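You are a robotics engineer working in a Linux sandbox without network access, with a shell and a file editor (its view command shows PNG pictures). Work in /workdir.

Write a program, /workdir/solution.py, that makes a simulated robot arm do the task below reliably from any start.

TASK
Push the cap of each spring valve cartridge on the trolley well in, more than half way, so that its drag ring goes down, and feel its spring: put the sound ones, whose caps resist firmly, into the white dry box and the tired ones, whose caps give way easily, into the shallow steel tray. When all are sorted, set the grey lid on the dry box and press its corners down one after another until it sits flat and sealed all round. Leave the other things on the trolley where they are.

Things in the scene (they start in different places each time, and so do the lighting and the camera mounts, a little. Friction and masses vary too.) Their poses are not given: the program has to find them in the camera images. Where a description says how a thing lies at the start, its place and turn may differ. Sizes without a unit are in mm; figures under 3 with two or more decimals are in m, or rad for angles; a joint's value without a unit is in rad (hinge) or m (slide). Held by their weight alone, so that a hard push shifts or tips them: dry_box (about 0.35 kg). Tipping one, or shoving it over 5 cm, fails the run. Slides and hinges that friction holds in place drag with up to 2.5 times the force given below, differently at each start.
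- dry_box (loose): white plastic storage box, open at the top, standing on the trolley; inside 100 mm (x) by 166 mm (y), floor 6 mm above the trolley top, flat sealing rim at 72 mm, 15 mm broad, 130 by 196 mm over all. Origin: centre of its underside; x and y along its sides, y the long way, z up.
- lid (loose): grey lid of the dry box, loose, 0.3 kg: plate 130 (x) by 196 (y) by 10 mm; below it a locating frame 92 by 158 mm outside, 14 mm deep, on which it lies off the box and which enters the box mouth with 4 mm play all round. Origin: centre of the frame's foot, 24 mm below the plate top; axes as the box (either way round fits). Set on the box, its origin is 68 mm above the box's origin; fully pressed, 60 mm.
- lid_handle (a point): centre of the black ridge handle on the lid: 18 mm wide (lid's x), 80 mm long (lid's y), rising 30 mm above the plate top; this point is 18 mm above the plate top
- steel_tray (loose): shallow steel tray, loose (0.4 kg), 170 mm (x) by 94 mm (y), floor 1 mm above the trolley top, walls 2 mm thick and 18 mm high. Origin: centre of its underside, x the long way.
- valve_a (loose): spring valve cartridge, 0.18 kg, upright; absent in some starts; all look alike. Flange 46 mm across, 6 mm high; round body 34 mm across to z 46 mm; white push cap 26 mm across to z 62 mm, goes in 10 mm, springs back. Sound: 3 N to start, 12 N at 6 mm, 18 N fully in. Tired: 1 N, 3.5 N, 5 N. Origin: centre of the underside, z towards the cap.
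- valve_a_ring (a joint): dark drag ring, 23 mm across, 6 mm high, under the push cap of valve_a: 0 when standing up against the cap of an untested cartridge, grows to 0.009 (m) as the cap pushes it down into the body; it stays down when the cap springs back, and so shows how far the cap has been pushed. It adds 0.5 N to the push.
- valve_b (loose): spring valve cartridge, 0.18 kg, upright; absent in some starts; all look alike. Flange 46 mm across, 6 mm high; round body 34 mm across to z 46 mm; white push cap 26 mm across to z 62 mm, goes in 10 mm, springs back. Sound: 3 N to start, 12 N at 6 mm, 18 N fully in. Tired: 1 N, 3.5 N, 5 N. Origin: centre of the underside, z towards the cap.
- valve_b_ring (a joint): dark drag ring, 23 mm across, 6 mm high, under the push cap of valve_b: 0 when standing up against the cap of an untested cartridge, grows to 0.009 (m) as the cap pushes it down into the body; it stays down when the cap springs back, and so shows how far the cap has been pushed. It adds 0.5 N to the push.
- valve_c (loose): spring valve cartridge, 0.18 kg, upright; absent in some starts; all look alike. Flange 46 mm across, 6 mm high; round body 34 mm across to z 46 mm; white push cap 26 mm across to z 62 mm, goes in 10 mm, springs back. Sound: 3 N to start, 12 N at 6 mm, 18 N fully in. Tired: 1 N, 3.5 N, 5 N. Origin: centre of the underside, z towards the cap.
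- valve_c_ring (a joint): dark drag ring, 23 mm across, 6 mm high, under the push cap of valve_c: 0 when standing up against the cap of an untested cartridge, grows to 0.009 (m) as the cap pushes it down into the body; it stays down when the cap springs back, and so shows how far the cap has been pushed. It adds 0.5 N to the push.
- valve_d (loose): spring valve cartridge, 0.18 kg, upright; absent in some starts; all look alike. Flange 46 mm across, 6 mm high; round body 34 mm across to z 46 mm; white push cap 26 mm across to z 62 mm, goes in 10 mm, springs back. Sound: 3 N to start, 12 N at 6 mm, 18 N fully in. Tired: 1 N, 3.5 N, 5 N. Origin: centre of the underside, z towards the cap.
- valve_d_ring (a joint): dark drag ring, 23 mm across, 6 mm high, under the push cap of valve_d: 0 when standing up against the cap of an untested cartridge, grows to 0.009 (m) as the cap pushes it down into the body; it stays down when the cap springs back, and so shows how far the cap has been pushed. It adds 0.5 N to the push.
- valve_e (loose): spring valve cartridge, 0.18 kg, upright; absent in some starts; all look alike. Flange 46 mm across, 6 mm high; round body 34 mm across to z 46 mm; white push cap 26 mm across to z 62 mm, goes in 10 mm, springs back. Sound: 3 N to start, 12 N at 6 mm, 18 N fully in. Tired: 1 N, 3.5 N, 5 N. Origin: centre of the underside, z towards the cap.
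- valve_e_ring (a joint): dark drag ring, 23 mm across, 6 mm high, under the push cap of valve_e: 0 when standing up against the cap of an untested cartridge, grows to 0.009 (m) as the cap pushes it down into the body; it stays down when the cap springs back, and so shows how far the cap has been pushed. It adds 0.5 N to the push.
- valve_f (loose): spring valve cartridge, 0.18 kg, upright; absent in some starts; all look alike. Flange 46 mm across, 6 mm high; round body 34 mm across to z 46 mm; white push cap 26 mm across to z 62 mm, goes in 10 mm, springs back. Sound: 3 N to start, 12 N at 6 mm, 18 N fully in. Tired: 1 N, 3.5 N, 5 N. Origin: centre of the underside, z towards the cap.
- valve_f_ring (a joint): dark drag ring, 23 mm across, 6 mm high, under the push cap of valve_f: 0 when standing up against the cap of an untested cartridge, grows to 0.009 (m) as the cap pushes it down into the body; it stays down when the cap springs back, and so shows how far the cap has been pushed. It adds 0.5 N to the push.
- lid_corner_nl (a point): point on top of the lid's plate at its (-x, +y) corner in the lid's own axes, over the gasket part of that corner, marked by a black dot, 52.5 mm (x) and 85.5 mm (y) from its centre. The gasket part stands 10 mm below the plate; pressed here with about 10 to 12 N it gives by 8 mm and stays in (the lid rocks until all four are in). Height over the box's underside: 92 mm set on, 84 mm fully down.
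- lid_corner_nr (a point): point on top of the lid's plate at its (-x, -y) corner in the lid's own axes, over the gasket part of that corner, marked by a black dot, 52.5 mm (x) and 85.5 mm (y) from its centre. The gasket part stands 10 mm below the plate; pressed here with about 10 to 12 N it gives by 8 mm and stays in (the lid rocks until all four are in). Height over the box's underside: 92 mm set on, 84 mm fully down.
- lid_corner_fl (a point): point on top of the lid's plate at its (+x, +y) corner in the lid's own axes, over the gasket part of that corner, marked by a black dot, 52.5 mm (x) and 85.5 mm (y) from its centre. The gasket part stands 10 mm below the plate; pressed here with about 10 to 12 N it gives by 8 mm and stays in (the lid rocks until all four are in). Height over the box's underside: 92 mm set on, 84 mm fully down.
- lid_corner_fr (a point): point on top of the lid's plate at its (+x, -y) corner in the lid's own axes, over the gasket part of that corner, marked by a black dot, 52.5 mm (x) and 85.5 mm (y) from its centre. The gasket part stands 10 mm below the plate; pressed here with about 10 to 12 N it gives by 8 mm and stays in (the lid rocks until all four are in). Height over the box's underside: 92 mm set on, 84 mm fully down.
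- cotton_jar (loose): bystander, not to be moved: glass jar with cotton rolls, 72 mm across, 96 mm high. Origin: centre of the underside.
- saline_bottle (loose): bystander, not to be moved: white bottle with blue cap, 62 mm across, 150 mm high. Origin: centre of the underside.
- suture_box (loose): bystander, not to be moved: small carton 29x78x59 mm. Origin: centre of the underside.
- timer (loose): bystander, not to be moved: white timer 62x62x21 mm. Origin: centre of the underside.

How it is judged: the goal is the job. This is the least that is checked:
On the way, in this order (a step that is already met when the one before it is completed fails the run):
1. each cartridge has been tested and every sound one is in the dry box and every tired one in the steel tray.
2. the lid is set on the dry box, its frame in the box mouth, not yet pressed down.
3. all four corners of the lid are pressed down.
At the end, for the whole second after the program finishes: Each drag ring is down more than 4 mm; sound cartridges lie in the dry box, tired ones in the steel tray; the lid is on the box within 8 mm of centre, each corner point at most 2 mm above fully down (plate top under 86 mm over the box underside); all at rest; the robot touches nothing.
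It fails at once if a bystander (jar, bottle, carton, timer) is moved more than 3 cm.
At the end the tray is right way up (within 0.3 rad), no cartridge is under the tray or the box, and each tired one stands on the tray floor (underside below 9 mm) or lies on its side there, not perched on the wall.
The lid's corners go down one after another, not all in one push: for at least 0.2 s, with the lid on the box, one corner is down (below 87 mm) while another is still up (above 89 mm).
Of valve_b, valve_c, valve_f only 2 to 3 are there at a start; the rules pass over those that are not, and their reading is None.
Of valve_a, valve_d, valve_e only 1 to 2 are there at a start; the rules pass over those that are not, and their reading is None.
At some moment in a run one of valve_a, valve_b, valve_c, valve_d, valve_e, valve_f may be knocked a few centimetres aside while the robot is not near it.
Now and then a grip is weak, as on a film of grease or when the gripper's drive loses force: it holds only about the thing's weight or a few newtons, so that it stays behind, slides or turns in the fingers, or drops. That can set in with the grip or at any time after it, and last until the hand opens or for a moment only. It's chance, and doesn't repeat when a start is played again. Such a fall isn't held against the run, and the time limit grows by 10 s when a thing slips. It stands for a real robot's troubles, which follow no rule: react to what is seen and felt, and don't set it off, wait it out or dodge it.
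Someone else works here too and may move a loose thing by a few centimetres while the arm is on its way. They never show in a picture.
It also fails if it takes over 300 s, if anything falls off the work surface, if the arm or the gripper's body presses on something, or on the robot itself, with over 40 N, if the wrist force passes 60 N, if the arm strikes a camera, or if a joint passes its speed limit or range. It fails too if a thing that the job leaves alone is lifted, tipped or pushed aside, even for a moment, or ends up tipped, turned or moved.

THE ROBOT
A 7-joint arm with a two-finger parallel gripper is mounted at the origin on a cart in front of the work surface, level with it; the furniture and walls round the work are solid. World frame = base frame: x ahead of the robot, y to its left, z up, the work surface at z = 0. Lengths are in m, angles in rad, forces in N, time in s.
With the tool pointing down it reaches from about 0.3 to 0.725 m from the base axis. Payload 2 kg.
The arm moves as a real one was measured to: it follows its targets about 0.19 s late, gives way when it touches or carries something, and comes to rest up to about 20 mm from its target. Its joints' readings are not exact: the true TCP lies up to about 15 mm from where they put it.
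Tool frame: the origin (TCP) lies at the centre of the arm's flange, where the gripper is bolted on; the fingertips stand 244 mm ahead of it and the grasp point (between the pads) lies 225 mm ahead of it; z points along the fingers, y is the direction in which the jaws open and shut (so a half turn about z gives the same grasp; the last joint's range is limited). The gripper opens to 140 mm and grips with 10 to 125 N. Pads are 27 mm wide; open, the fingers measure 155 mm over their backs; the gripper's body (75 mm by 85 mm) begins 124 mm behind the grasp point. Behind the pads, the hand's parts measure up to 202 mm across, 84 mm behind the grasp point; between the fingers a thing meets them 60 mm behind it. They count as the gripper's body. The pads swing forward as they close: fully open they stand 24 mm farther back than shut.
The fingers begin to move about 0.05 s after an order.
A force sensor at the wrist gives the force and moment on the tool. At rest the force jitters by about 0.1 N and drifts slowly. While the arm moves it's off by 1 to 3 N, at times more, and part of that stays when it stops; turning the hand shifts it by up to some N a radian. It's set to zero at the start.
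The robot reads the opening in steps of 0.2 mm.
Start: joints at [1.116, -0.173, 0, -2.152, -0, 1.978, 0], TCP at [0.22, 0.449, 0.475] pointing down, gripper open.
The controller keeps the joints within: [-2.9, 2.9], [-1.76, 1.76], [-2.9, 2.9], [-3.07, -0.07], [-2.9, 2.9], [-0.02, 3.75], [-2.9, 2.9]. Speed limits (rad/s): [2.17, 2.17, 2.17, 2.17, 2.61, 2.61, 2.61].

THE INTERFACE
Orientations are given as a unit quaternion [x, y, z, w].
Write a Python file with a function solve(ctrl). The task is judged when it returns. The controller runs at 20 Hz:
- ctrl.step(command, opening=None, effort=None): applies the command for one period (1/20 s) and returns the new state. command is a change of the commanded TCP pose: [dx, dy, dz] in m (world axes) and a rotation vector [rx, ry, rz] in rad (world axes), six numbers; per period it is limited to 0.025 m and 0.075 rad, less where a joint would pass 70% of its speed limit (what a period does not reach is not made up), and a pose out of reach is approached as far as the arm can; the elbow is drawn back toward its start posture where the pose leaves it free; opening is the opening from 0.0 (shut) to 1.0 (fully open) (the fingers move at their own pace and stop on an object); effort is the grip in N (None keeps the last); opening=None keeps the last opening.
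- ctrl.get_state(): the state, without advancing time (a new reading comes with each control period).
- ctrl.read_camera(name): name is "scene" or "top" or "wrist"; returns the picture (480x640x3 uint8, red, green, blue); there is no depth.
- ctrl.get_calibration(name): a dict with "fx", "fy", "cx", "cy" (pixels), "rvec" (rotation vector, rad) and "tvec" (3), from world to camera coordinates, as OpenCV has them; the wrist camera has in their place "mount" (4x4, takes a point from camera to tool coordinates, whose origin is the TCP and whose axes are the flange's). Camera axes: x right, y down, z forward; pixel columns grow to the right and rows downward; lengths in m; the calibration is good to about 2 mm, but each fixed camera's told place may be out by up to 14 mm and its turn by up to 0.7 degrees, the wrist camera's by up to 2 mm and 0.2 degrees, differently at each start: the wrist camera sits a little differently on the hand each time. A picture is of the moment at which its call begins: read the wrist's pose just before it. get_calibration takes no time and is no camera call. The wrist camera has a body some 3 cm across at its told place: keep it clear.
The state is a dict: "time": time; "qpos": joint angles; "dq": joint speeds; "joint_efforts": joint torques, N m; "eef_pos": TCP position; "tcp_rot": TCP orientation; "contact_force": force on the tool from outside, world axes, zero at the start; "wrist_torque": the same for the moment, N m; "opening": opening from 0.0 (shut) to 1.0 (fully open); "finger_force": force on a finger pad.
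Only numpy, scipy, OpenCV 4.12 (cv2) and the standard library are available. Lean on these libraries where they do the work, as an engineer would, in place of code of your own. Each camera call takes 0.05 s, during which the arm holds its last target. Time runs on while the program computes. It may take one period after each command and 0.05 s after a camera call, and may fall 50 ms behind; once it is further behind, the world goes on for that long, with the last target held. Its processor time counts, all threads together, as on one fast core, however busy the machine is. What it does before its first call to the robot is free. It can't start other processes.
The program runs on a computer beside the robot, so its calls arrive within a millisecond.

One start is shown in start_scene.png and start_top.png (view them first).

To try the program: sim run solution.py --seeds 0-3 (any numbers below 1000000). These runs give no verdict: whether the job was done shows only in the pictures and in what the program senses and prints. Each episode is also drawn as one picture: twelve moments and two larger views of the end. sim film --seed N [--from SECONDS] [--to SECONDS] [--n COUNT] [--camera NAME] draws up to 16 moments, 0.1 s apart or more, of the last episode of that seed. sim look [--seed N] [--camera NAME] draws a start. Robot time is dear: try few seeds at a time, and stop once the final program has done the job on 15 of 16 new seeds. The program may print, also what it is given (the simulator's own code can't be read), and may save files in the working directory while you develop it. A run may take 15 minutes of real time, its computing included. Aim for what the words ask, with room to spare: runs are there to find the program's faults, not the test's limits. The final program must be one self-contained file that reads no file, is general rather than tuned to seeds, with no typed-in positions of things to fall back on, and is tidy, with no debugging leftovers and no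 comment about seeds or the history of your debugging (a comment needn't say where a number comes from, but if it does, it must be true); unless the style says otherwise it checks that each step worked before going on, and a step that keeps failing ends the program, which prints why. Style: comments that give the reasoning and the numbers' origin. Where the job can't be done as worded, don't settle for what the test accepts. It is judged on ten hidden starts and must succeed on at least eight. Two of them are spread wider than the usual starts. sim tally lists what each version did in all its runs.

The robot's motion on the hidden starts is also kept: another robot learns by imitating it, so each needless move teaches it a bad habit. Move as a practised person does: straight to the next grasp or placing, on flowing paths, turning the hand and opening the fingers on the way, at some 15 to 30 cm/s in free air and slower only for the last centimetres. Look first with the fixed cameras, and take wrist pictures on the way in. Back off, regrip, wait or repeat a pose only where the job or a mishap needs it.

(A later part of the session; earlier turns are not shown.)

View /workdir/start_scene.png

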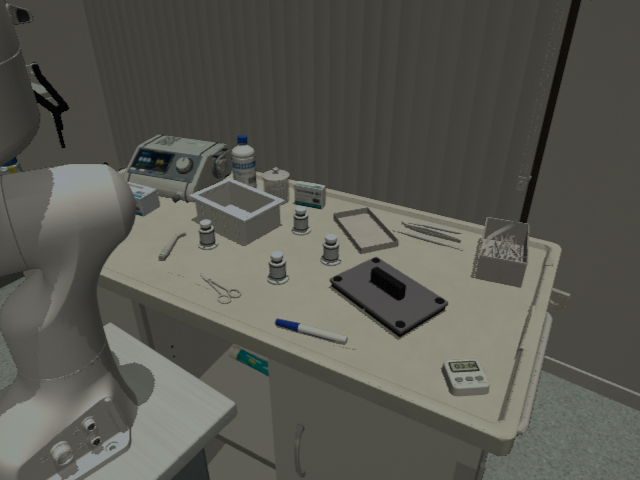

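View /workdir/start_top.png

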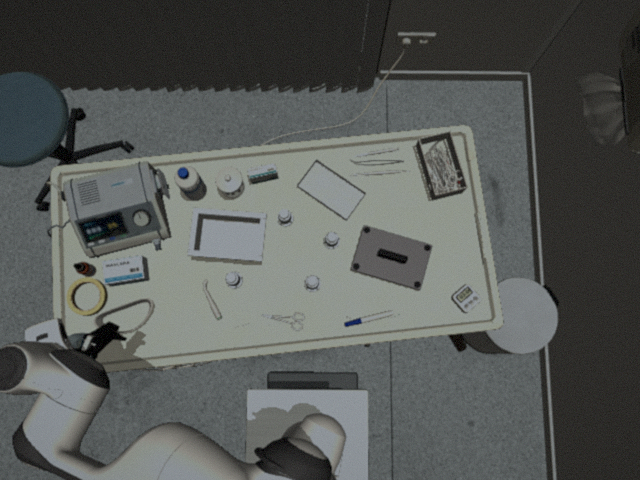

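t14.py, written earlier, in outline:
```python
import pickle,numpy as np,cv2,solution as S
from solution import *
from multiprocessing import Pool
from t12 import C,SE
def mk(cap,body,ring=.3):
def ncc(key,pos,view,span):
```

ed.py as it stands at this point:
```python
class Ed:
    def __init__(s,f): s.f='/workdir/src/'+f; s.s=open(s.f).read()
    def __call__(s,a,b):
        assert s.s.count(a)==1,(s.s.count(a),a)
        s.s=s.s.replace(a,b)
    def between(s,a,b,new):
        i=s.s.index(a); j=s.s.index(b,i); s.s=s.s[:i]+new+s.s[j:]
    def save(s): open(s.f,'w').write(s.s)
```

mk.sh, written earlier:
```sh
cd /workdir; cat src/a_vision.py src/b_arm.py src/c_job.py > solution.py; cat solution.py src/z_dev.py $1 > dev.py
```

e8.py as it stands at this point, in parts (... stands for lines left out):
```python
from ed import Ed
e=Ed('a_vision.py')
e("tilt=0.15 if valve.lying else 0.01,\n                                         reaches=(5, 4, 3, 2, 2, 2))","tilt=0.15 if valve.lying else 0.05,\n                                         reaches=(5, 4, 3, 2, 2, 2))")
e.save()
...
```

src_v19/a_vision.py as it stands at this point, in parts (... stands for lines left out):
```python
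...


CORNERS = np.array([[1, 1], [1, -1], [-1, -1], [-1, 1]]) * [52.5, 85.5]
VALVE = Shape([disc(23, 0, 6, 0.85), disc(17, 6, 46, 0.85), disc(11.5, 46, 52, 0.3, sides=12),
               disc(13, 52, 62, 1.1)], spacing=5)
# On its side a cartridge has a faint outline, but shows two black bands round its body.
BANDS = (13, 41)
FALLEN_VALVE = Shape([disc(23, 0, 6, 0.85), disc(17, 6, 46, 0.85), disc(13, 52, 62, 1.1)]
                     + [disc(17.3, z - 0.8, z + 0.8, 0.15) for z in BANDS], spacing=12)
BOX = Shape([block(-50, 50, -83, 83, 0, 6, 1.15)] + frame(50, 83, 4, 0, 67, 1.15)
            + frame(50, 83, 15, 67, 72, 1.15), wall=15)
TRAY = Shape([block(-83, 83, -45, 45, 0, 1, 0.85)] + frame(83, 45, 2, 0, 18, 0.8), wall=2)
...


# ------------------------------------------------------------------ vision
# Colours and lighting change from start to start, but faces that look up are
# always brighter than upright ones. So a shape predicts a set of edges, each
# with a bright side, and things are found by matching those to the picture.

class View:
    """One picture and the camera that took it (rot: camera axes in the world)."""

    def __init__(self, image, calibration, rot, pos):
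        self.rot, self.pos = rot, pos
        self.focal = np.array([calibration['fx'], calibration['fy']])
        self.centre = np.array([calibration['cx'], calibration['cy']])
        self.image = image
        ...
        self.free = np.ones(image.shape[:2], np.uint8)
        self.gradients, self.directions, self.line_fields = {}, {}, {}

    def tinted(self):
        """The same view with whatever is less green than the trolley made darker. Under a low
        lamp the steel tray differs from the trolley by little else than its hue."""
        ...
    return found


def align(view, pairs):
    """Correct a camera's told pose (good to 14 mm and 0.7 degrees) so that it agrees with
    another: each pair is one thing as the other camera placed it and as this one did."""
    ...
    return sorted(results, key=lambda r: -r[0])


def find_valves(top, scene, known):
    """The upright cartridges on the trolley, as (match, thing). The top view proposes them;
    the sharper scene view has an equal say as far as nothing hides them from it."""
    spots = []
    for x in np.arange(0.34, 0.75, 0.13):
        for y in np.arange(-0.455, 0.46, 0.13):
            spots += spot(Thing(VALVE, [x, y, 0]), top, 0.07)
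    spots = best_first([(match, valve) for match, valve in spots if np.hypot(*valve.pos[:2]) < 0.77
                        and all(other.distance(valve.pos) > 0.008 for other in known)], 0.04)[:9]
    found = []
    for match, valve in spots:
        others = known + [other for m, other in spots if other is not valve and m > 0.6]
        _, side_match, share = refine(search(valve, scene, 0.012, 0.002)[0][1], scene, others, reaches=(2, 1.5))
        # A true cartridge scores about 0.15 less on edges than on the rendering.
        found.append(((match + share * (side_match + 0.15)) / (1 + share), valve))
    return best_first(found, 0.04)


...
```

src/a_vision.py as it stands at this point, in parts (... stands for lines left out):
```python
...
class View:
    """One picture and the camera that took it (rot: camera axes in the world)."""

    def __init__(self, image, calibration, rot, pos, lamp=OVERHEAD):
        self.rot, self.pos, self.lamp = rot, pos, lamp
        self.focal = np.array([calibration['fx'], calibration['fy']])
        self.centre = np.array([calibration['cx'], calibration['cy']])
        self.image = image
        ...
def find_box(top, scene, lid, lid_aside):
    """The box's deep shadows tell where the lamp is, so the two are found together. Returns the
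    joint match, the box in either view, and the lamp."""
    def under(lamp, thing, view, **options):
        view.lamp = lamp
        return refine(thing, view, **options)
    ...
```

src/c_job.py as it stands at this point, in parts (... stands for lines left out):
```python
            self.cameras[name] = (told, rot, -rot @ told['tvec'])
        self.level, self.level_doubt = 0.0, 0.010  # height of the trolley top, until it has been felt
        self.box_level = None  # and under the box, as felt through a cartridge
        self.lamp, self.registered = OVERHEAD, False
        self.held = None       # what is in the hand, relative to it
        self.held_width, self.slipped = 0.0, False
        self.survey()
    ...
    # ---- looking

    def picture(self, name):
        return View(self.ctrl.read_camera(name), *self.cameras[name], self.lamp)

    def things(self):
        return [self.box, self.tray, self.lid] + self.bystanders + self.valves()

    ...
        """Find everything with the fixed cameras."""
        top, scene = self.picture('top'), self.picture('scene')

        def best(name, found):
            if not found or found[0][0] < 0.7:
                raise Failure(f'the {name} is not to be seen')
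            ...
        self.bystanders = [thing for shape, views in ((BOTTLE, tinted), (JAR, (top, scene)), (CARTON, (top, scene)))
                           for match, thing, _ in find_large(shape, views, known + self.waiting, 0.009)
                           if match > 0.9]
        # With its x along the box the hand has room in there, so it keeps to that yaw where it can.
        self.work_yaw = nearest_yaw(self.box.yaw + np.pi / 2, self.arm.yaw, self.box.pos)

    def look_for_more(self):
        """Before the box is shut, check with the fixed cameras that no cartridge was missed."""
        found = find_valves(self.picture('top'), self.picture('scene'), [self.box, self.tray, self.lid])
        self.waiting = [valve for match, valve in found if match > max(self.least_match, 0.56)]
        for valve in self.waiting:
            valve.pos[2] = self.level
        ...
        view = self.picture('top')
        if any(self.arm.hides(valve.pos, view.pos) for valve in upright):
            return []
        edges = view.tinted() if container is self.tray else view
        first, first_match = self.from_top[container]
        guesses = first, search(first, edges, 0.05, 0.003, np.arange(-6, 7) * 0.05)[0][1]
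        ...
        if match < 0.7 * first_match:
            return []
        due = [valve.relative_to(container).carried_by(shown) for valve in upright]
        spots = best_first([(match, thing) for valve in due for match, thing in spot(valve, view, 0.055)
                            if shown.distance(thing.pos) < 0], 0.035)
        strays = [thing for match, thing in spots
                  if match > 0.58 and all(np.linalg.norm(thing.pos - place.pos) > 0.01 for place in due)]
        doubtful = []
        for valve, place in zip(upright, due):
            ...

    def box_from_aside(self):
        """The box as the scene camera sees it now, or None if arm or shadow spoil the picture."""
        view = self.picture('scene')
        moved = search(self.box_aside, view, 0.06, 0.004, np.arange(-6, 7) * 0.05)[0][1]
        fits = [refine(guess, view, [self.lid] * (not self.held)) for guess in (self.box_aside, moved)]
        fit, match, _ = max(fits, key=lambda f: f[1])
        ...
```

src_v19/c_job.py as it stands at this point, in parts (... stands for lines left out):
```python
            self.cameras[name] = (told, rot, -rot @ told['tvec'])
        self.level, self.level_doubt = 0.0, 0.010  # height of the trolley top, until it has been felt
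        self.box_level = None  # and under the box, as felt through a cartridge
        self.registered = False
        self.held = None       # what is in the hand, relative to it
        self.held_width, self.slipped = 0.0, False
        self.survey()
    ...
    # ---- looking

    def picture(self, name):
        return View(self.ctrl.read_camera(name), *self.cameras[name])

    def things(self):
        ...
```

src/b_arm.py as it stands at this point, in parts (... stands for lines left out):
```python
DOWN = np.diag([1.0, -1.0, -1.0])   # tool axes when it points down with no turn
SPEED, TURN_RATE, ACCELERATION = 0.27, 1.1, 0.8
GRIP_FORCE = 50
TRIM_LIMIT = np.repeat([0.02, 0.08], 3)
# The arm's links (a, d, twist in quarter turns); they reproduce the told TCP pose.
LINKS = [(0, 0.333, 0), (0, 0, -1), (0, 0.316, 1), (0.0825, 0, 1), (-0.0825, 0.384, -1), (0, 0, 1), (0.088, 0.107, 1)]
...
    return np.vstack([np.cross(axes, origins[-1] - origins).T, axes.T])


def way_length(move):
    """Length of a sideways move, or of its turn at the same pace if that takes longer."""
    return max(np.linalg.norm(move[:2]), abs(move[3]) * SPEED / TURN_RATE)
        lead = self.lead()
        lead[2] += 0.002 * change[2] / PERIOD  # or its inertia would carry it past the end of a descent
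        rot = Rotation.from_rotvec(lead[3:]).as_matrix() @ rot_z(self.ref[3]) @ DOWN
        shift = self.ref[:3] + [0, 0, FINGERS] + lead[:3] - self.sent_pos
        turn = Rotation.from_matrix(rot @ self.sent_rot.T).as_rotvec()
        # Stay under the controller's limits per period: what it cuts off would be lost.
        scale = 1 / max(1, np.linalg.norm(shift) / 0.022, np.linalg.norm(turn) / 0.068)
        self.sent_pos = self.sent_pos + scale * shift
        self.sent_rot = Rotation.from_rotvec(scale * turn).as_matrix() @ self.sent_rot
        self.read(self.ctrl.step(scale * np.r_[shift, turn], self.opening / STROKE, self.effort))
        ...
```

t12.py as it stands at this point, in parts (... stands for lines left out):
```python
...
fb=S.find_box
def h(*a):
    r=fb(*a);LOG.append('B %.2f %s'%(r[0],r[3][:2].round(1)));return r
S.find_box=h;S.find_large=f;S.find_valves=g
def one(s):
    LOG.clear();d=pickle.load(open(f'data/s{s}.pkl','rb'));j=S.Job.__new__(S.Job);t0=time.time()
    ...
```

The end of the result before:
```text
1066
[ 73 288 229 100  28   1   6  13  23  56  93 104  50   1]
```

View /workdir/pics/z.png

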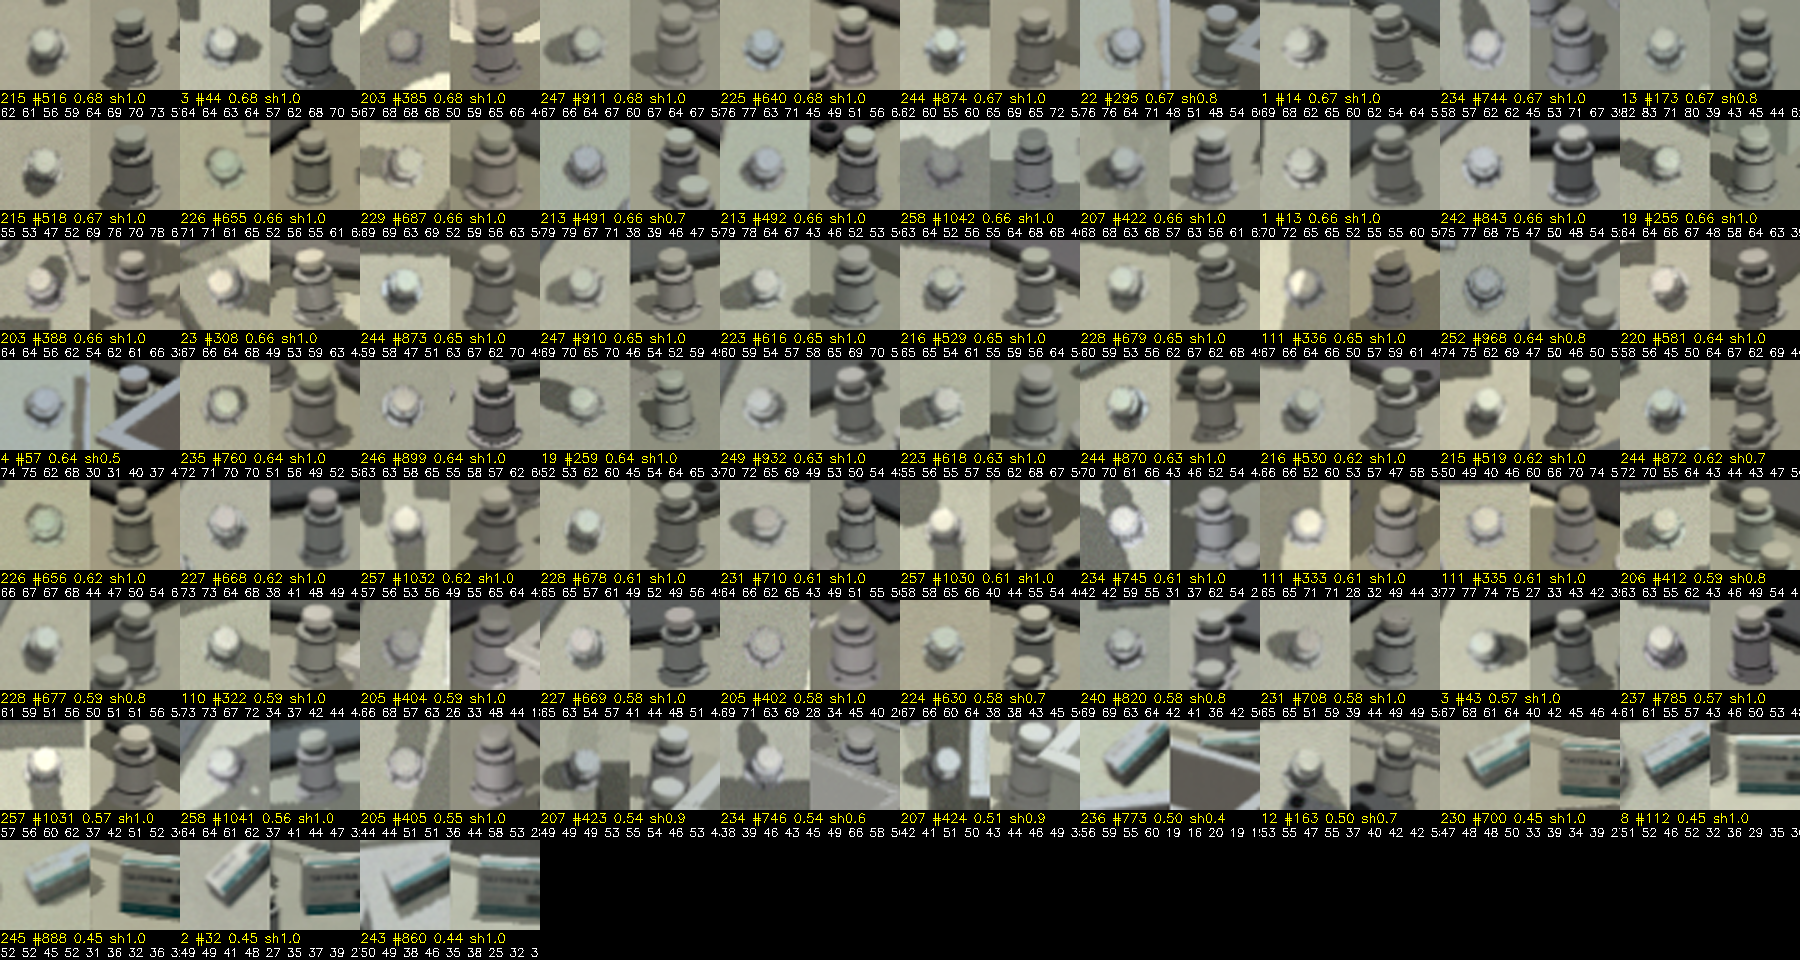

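```bash
cd /workdir; export OMP_NUM_THREADS=1 OPENBLAS_NUM_THREADS=1; cat > t16.py <<'E'
import pickle,numpy as np,cv2,itertools,collections
from t14 import *
R=pickle.load(open('data/vc.pkl','rb'));F=np.array([r[2] for r in R]);sh=F[:,9]
sc=(F[:,:4].max(1)+sh*F[:,4:8].max(1))/(1+sh);Y=sc>.49;Y[773]=False
print(sorted(collections.Counter(r[0] for r,y in zip(R,Y) if y).items()))
VAR=[(0,2),(.08,2),(.04,2),(.08,1.4),(.04,1.4)]
def two(s):
    d=pickle.load(open(f'data/s{s}.pkl','rb'));j=Job.__new__(Job)
    try: j.__init__(C(d))
    except Failure: pass
    j.lamp=OVERHEAD;out=[]
    views=j.picture('top'),j.picture('scene')
    for i,r in enumerate(R):
        if r[0]!=s: continue
        f=np.zeros((len(VAR),2,3))
        if sc[i]>.3:
          for a,(view,span) in enumerate(zip(views,(.004,.01))):
            for b,key in enumerate(('ob','m','f')):
                shape,k=SH[key];thing=Thing(shape,r[1]);core=middle(thing);centre=view.project(core).round().astype(int)
                half,reach=(int(np.ceil(size/view.pixel_size(core))) for size in(.035,span))
                steps=(np.arange(-2*half,2*half+2)-.5)/2
                depth,face=shape.cast(thing.to_own(view.pos),view.rays(np.stack(np.meshgrid(steps,steps),-1).reshape(-1,2)+centre))
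                shade=np.where(np.isinf(depth),1,(shape.albedos*(1-k+k*np.maximum(shape.normals[:,2],0)))[face]).reshape(len(steps),-1).astype('f4')
                t=np.log(cv2.GaussianBlur(shade,(0,0),1.7))
                w=cv2.resize(cv2.getRectSubPix(view.log,(2*(half+reach)+1,)*2,centre.tolist()),None,fx=2,fy=2,interpolation=cv2.INTER_CUBIC)
                for c,(clip,big) in enumerate(VAR):
                    D=[cv2.GaussianBlur(x,(0,0),1.2)-cv2.GaussianBlur(x,(0,0),2*big) for x in(w,t)]
                    if clip: D=[np.tanh(x/clip) for x in D]
                    f[c,a,b]=cv2.matchTemplate(*D,cv2.TM_CCORR_NORMED).max()
        out.append((i,f))
    return out
G=np.array([f for i,f in sorted(sum(Pool(4).map(two,SE),[]),key=lambda x:x[0])])
pickle.dump((G,Y,sh,F),open('data/vg.pkl','wb'))
for c,v in enumerate(VAR):
  for ks in([0,2],[1],[0,1,2]):
    g=G[:,c][:,:,ks].max(2);x=(g[:,0]+sh*g[:,1])/(1+sh)
    print(v,ks,'true',np.sort(x[Y])[:6].round(2),'false',np.sort(x[~Y])[::-1][:5].round(2),'top',np.sort(g[Y,0])[:2].round(2))
E
python3 t16.py
```

```text
[(0, 3), (1, 4), (2, 5), (3, 4), (4, 3), (5, 3), (6, 5), (7, 5), (8, 5), (9, 5), (10, 3), (11, 4), (12, 4), (13, 5), (14, 4), (15, 4), (16, 5), (17, 3), (18, 4), (19, 5), (20, 4), (21, 4), (22, 5), (23, 4), (110, 4), (111, 4), (200, 4), (201, 4), (202, 4), (203, 4), (204, 4), (205, 4), (206, 4), (207, 3), (208, 5), (209, 3), (210, 3), (211, 4), (212, 4), (213, 3), (214, 3), (215, 4), (216, 4), (217, 5), (218, 4), (219, 4), (220, 4), (221, 3), (222, 4), (223, 4), (224, 5), (225, 4), (226, 5), (227, 4), (228, 5), (229, 5), (230, 4), (231, 5), (232, 4), (233, 5), (234, 4), (235, 4), (236, 4), (237, 3), (238, 4), (239, 3), (240, 3), (241, 4), (242, 4), (243, 4), (244, 5), (245, 4), (246, 5), (247, 3), (248, 4), (249, 5), (250, 3), (251, 4), (252, 4), (253, 4), (254, 3), (255, 4), (256, 4), (257, 3), (258, 4), (259, 3)]
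(0, 2) [0, 2] true [0.51 0.54 0.55 0.55 0.56 0.57] false [0.52 0.46 0.46 0.45 0.45] top [0.49 0.5 ]
(0, 2) [1] true [0.52 0.52 0.54 0.54 0.55 0.56] false [0.5  0.46 0.45 0.45 0.44] top [0.45 0.48]
(0, 2) [0, 1, 2] true [0.53 0.55 0.56 0.56 0.56 0.58] false [0.52 0.46 0.46 0.45 0.45] top [0.49 0.5 ]
(0.08, 2) [0, 2] true [0.47 0.47 0.48 0.5  0.5  0.52] false [0.46 0.44 0.42 0.42 0.42] top [0.4  0.44]
(0.08, 2) [1] true [0.46 0.46 0.48 0.49 0.49 0.5 ] false [0.45 0.43 0.43 0.42 0.41] top [0.39 0.43]
(0.08, 2) [0, 1, 2] true [0.47 0.48 0.49 0.52 0.52 0.53] false [0.46 0.44 0.43 0.42 0.42] top [0.4  0.44]
(0.04, 2) [0, 2] true [0.44 0.45 0.46 0.47 0.47 0.49] false [0.43 0.42 0.42 0.41 0.4 ] top [0.38 0.44]
(0.04, 2) [1] true [0.43 0.43 0.44 0.44 0.45 0.46] false [0.4  0.4  0.39 0.38 0.38] top [0.35 0.39]
(0.04, 2) [0, 1, 2] true [0.44 0.46 0.47 0.48 0.49 0.5 ] false [0.43 0.42 0.42 0.41 0.41] top [0.38 0.44]
(0.08, 1.4) [0, 2] true [0.46 0.46 0.47 0.51 0.51 0.52] false [0.42 0.38 0.37 0.37 0.36] top [0.38 0.41]
(0.08, 1.4) [1] true [0.45 0.48 0.48 0.5  0.5  0.52] false [0.43 0.38 0.38 0.37 0.37] top [0.38 0.4 ]
(0.08, 1.4) [0, 1, 2] true [0.47 0.48 0.48 0.53 0.53 0.53] false [0.43 0.38 0.38 0.37 0.37] top [0.38 0.41]
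(0.04, 1.4) [0, 2] true [0.44 0.44 0.45 0.48 0.48 0.49] false [0.37 0.37 0.37 0.34 0.34] top [0.35 0.41]
(0.04, 1.4) [1] true [0.43 0.44 0.45 0.45 0.47 0.47] false [0.38 0.35 0.34 0.34 0.33] top [0.36 0.38]
(0.04, 1.4) [0, 1, 2] true [0.44 0.45 0.47 0.5  0.5  0.5 ] false [0.39 0.37 0.37 0.34 0.34] top [0.36 0.41]
```

```bash
cd /workdir; export OMP_NUM_THREADS=1 OPENBLAS_NUM_THREADS=1; cat > e15.py <<'E'
from ed import Ed
e=Ed('a_vision.py')
e.between("VALVE = Shape(","BOX = Shape(",'''VALVE_PARTS = [disc(23, 0, 6, 0.85), disc(17, 6, 46, 0.85), disc(13, 52, 62, 1.1)]
RING = [disc(11.5, 46, 52, 0.3, sides=12)]
VALVE = Shape(VALVE_PARTS + RING, spacing=5)
# Seen from the side a cartridge may have a faint outline, but shows two black bands round its body.
BANDS = (13, 41)
BAND_PARTS = [disc(17.3, z - 0.8, z + 0.8, 0.15) for z in BANDS]
BANDED_VALVE, FALLEN_VALVE = Shape(VALVE_PARTS + RING + BAND_PARTS), Shape(VALVE_PARTS + BAND_PARTS)
''')
e.between("def spot(","def align(",'''def spot(place, view, span):
    """Upright cartridges within +-span of a place in a fixed view, as (match, thing). Details
    under a pixel wide blend there, so this correlates with a blurred rendering, at half pixels."""
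    def details(image):
        # Clipped at 4 %, so that a shadow's edge counts for no more than a faint band.
        return np.tanh((cv2.GaussianBlur(image, (0, 0), 1.2) - cv2.GaussianBlur(image, (0, 0), 2.8)) / 0.04)

    core = middle(Thing(VALVE, place))
    centre = view.project(core).round().astype(int)
    half, reach = (int(np.ceil(size / view.pixel_size(core))) for size in (0.035, span))
    steps = (np.arange(-2 * half, 2 * half + 2) - 0.5) / 2
    rays = view.rays(np.stack(np.meshgrid(steps, steps), -1).reshape(-1, 2) + centre)
    depth, face = BANDED_VALVE.cast(view.pos - place, rays)
    window = cv2.getRectSubPix(view.log, (2 * (half + reach) + 1,) * 2, centre.tolist())
    window = details(cv2.resize(window, None, fx=2, fy=2, interpolation=cv2.INTER_CUBIC))
    match = -1
    for sides, tops in ((0.5, 1), (1.05, 1.16)):  # how bright they are under a high lamp, and a low one
        shade = BANDED_VALVE.albedos * np.where(BANDED_VALVE.normals[:, 2] > 0, tops, sides)
        shade = np.where(np.isinf(depth), 1, shade[face]).reshape(len(steps), -1).astype(np.float32)
        template = details(np.log(cv2.GaussianBlur(shade, (0, 0), 1.7)))
        match = np.maximum(match, cv2.matchTemplate(window, template, cv2.TM_CCORR_NORMED))
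    found = []
    for v, u in np.argwhere((match == ndimage.maximum_filter(match, 21)) & (match > 0.2)):
        ray = view.rays(view.project(core[None]) + [u / 2 - reach, v / 2 - reach])[0]
        point = view.pos + ray * (core[2] - view.pos[2]) / ray[2]
        found.append((match[v, u], Thing(VALVE, place + point - core)))
    return found


''')
e("spots += spot(Thing(VALVE, [x, y, 0]), top, 0.07)","spots += spot(np.array([x, y, 0]), top, 0.07)")
e("for other in known)], 0.04)[:9]","for other in known)], 0.04)[:12]")
e.between("        others = known + [other for m, other in spots","    return best_first(found, 0.04)",'''        _, _, weights, seen = outline(valve, scene, known + [v for m, v in spots if v is not valve and m > 0.5])
        share = weights[seen].sum() / weights.sum()
        side_match = max([m for m, _ in spot(valve.pos, scene, 0.01)], default=0.1)
        found.append(((match + share * side_match) / (1 + share), valve))
''')
e('''    def tinted(self):''','''    def under(self, lamp):
        """The same view, with things expected to look as they do under another lamp."""
        view = copy.copy(self)
        view.lamp = lamp
        return view

    def tinted(self):''')
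e("""    def __init__(self, image, calibration, rot, pos, lamp=OVERHEAD):
        self.rot, self.pos, self.lamp = rot, pos, lamp
""","""    def __init__(self, image, calibration, rot, pos):
        self.rot, self.pos, self.lamp = rot, pos, OVERHEAD
""")
e.between("    def under(lamp, thing, view, **options):","def find_valves(",'''    def likeliest(lamps, *sights):
        return max(lamps, key=lambda lamp: sum(refine(box, view.under(lamp), reaches=(2,))[1] for box, view in sights))

    rims = [f for y in (-0.24, 0.24) for f in search(Thing(RIM, [0.54, y, 0]), top, 0.24, 0.006, HALF_TURN, 4)]
    guesses = [(match, box) for match, _, box in find_large(BOX, (scene, top), [lid_aside], 0.06)[:1]]
    guesses += best_first([(match, rim) for match, rim in rims if lid.distance(rim.pos) > 0.04], 0.02)[:2]
    results = []
    for _, guess in best_first(guesses, 0.01):
        box = Thing(BOX, guess.pos, guess.rot)
        lamp = likeliest(LAMPS[::2], (box, top))
        box, match, _ = polish(box, top.under(lamp))
        aside = Thing(BOX, box.pos + lid_aside.pos - lid.pos, box.rot)
        aside, side_match, _ = refine(search(aside, scene.under(lamp), 0.04, 0.003)[0][1], scene.under(lamp))
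        results.append((match + side_match, box, aside))
    match, box, aside = max(results, key=lambda r: r[0])
    lamp = likeliest(LAMPS, (box, top), (aside, scene))
    return match, refine(box, top.under(lamp))[0], refine(aside, scene.under(lamp))[0], lamp


def find_tray(top, scene, lamp, known):
    """The tray's low walls are found now better with their shadows, now without. Returns the
    joint match, the tray, and the lamp that suits it."""
    views = top.tinted(), scene.tinted()
    found = [(match, tray, light) for light in [OVERHEAD] + [lamp] * bool(lamp[:2].any())
             for match, tray, _ in find_large(TRAY, [view.under(light) for view in views], known, 0.012, both=True)]
    return max(found, key=lambda f: f[0], default=(0,))


''')
e("""# Colours and lighting change from start to start, but faces that look up are
# always brighter than upright ones. So a shape predicts a set of edges, each
# with a bright side, and things are found by matching those to the picture.
""","""# Colours and brightness change from start to start, but given roughly where the
# lamp is, a shape predicts a set of edges, each with a bright side. Things are
# found by matching those to the picture.
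""")
e.save()
e=Ed('c_job.py')
e("*self.cameras[name], self.lamp)","*self.cameras[name])")
e("        self.lamp, self.registered = OVERHEAD, False\n","        self.registered = False\n")
e.between("        def best(name, found):","        # With its x along the box",'''        def sure(name, match, *found):
            if match < 0.8:
                raise Failure(f'the {name} is not to be seen')
            return found

        # The two told calibrations may disagree by 6 cm; lid and box tie them together.
        self.lid, lid_aside = sure('lid', *(find_large(LID, (top, scene), [], 0.06) + [(0,)])[0])
        self.box, box_aside, lamp = sure('box', *find_box(top, scene, self.lid, lid_aside))
        align(scene, [(self.lid, lid_aside), (self.box, box_aside)])
        self.cameras['scene'] = (self.cameras['scene'][0], scene.rot, scene.pos)
        self.tray, tray_lamp = sure('tray', *find_tray(top, scene, lamp, [self.lid, self.box]))
        self.lamps = {self.box: lamp, self.tray: tray_lamp}
        # Kept as the fixed cameras saw them, and how well, to compare their later pictures with.
        self.box_aside, self.box_match, _ = polish(self.box, scene.under(lamp))
        self.from_top = {thing: refine(thing, self.suited(top, thing))[:2] for thing in self.lamps}
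        known = [self.lid, self.box, self.tray]
        # There are three to five. A true one matches by 0.44 or more, anything else by up to 0.37.
        self.waiting = [valve for rank, (match, valve) in enumerate(find_valves(top, scene, known)[:5])
                        if match > (0.3 if rank < 3 else 0.4)]
        if len(self.waiting) < 3:
            raise Failure('fewer than three cartridges are to be seen')
        # Whatever looks like a bystander is given room; a false one only costs some headroom.
        plain, tinted = (top, scene), (top.tinted(), scene.tinted())
        self.bystanders = [thing for shape, views in ((BOTTLE, tinted), (JAR, plain), (CARTON, plain))
                           for match, thing, _ in find_large(shape, views, known + self.waiting, 0.009)
                           if match > 0.9]
''')
e("""    def things(self):""",'''    def suited(self, view, container):
        """A view prepared for a container's edges."""
        return (view.tinted() if container is self.tray else view).under(self.lamps[container])

    def things(self):''')
e("match > max(self.least_match, 0.56)]","match > 0.44]")
e("edges = view.tinted() if container is self.tray else view","edges = self.suited(view, container)")
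e("for match, thing in spot(valve, view, 0.055)\n                            if shown.distance(thing.pos) < 0]","for match, thing in spot(valve.pos, view, 0.055)\n                            if match > 0.3 and shown.distance(thing.pos) < 0]")
e("match > 0.58 and all","match > 0.48 and all")
e("""        view = self.picture('scene')
        moved""","""        view = self.suited(self.picture('scene'), self.box)
        moved""")
e.save()
e=Ed('b_arm.py')
e("TRIM_LIMIT = np.repeat([0.02, 0.08], 3)","TRIM_LIMIT = np.repeat([0.05, 0.12], 3)\nJOINT_SPEEDS = np.array([2.17] * 4 + [2.61] * 3)")
e("""        shift = self.ref[:3] + [0, 0, FINGERS] + lead[:3] - self.sent_pos
""","""        shift = within_reach(self.ref[:3] + [0, 0, FINGERS] + lead[:3]) - self.sent_pos
""")
e("""        scale = 1 / max(1, np.linalg.norm(shift) / 0.022, np.linalg.norm(turn) / 0.068)
""","""        rates = np.abs(np.linalg.pinv(jacobian(self.joints)) @ np.r_[shift, turn]) / (PERIOD * JOINT_SPEEDS)
        scale = 1 / max(1, np.linalg.norm(shift) / 0.022, np.linalg.norm(turn) / 0.068, rates.max() / 0.6)
""")
e("def way_length(",'''def within_reach(flange):
    """The flange's target drawn in so that the elbow stays bent. Stretched, the links span 0.72 m
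    from the shoulder to the wrist, which lies 88 mm behind and 107 mm above the flange."""
    farthest = 0.088 + np.sqrt(0.705 ** 2 - (flange[2] + 0.107 - 0.333) ** 2)
    return np.r_[flange[:2] * min(1, farthest / np.linalg.norm(flange[:2])), flange[2]]


def way_length(''')
e.save()
E
python3 e15.py; sh mk.sh; python3 - <<'E'
s=open('/workdir/t12.py').read()
s=s.replace("S.find_box=h;S.find_large=f;","ft=S.find_tray\ndef k(*a):\n    r=ft(*a);LOG.append('T %.2f'%r[0]);return r\nS.find_tray=k;S.find_box=h;")
open('/workdir/t12.py','w').write(s)
E
python3 t12.py > /tmp/s; python3 - <<'E'
import pickle,collections,re
G,Y,sh,F=pickle.load(open('/workdir/data/vg.pkl','rb'));R=pickle.load(open('/workdir/data/vc.pkl','rb'))
N=collections.Counter(r[0] for r,y in zip(R,Y) if y);T=[];Fa=[]
for l in open('/tmp/s'):
    s=int(l.split()[0]);p=l.split('|');m=[int(x) for x in p[2].split()]+[0];T.append(m[N[s]-1]);Fa.append(m[N[s]])
    if f'n={N[s]}' not in l or m[N[s]-1]<50 or m[N[s]]>36 or float(p[1].split()[1])<1.15: print(l.strip(),N[s])
print(sorted(T)[:6],sorted(Fa)[-6:])
E
```

View /workdir/pics/sv0.png

View /workdir/pics/sv1.png

```text
2 B 1.57 [0.9 0.5] | T 1.49 | 75 71 70 66 60 37 | n=5 2.8s 5
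4 B 1.54 [0. 0.] | T 1.11 | 71 67 52 33 27 27 | n=3 1.6s 3
206 B 1.64 [ 0.5 -0.9] | T 1.14 | 64 62 56 47 25 21 | n=4 1.9s 4
207 B 1.64 [ 0.5 -0.9] | T 1.56 | 59 45 44 27 26 23 | n=3 1.9s 3
211 B 1.62 [ 0.5 -0.9] | T 1.13 | 69 68 61 59 28 21 | n=4 2.0s 4
215 B 1.70 [ 0.9 -0.5] | T 1.63 | 57 57 54 47 27 27 | n=4 2.0s 4
216 B 1.57 [ 0.9 -0.5] | T 1.54 | 64 57 53 48 26 25 | n=4 1.9s 4
229 B 1.63 [0. 0.] | T 1.07 | 61 61 60 60 57 29 | n=5 1.6s 5
233 B 1.56 [-0.5 -0.9] | T 1.02 | 65 65 65 60 56 24 | n=5 2.8s 5
234 B 1.85 [-0.9 -0.5] | T 1.37 | 61 61 57 43 29 27 | n=4 2.1s 4
238 B 1.47 [-0.9  0.5] | T 1.11 | 75 73 70 68 33 31 | n=4 1.9s 4
240 B 1.51 [ 0.9 -0.5] | T 1.36 | 64 63 47 29 27 24 | n=3 1.7s 3
244 B 1.32 [ 0.9 -0.5] | T 1.50 | 57 54 52 50 46 27 | n=5 1.8s 5
257 B 1.45 [ 0.9 -0.5] | T 1.12 | 54 54 51 33 28 26 | n=3 1.7s 3
[43, 44, 46, 47, 47, 47] [34, 34, 34, 34, 34, 37]
```

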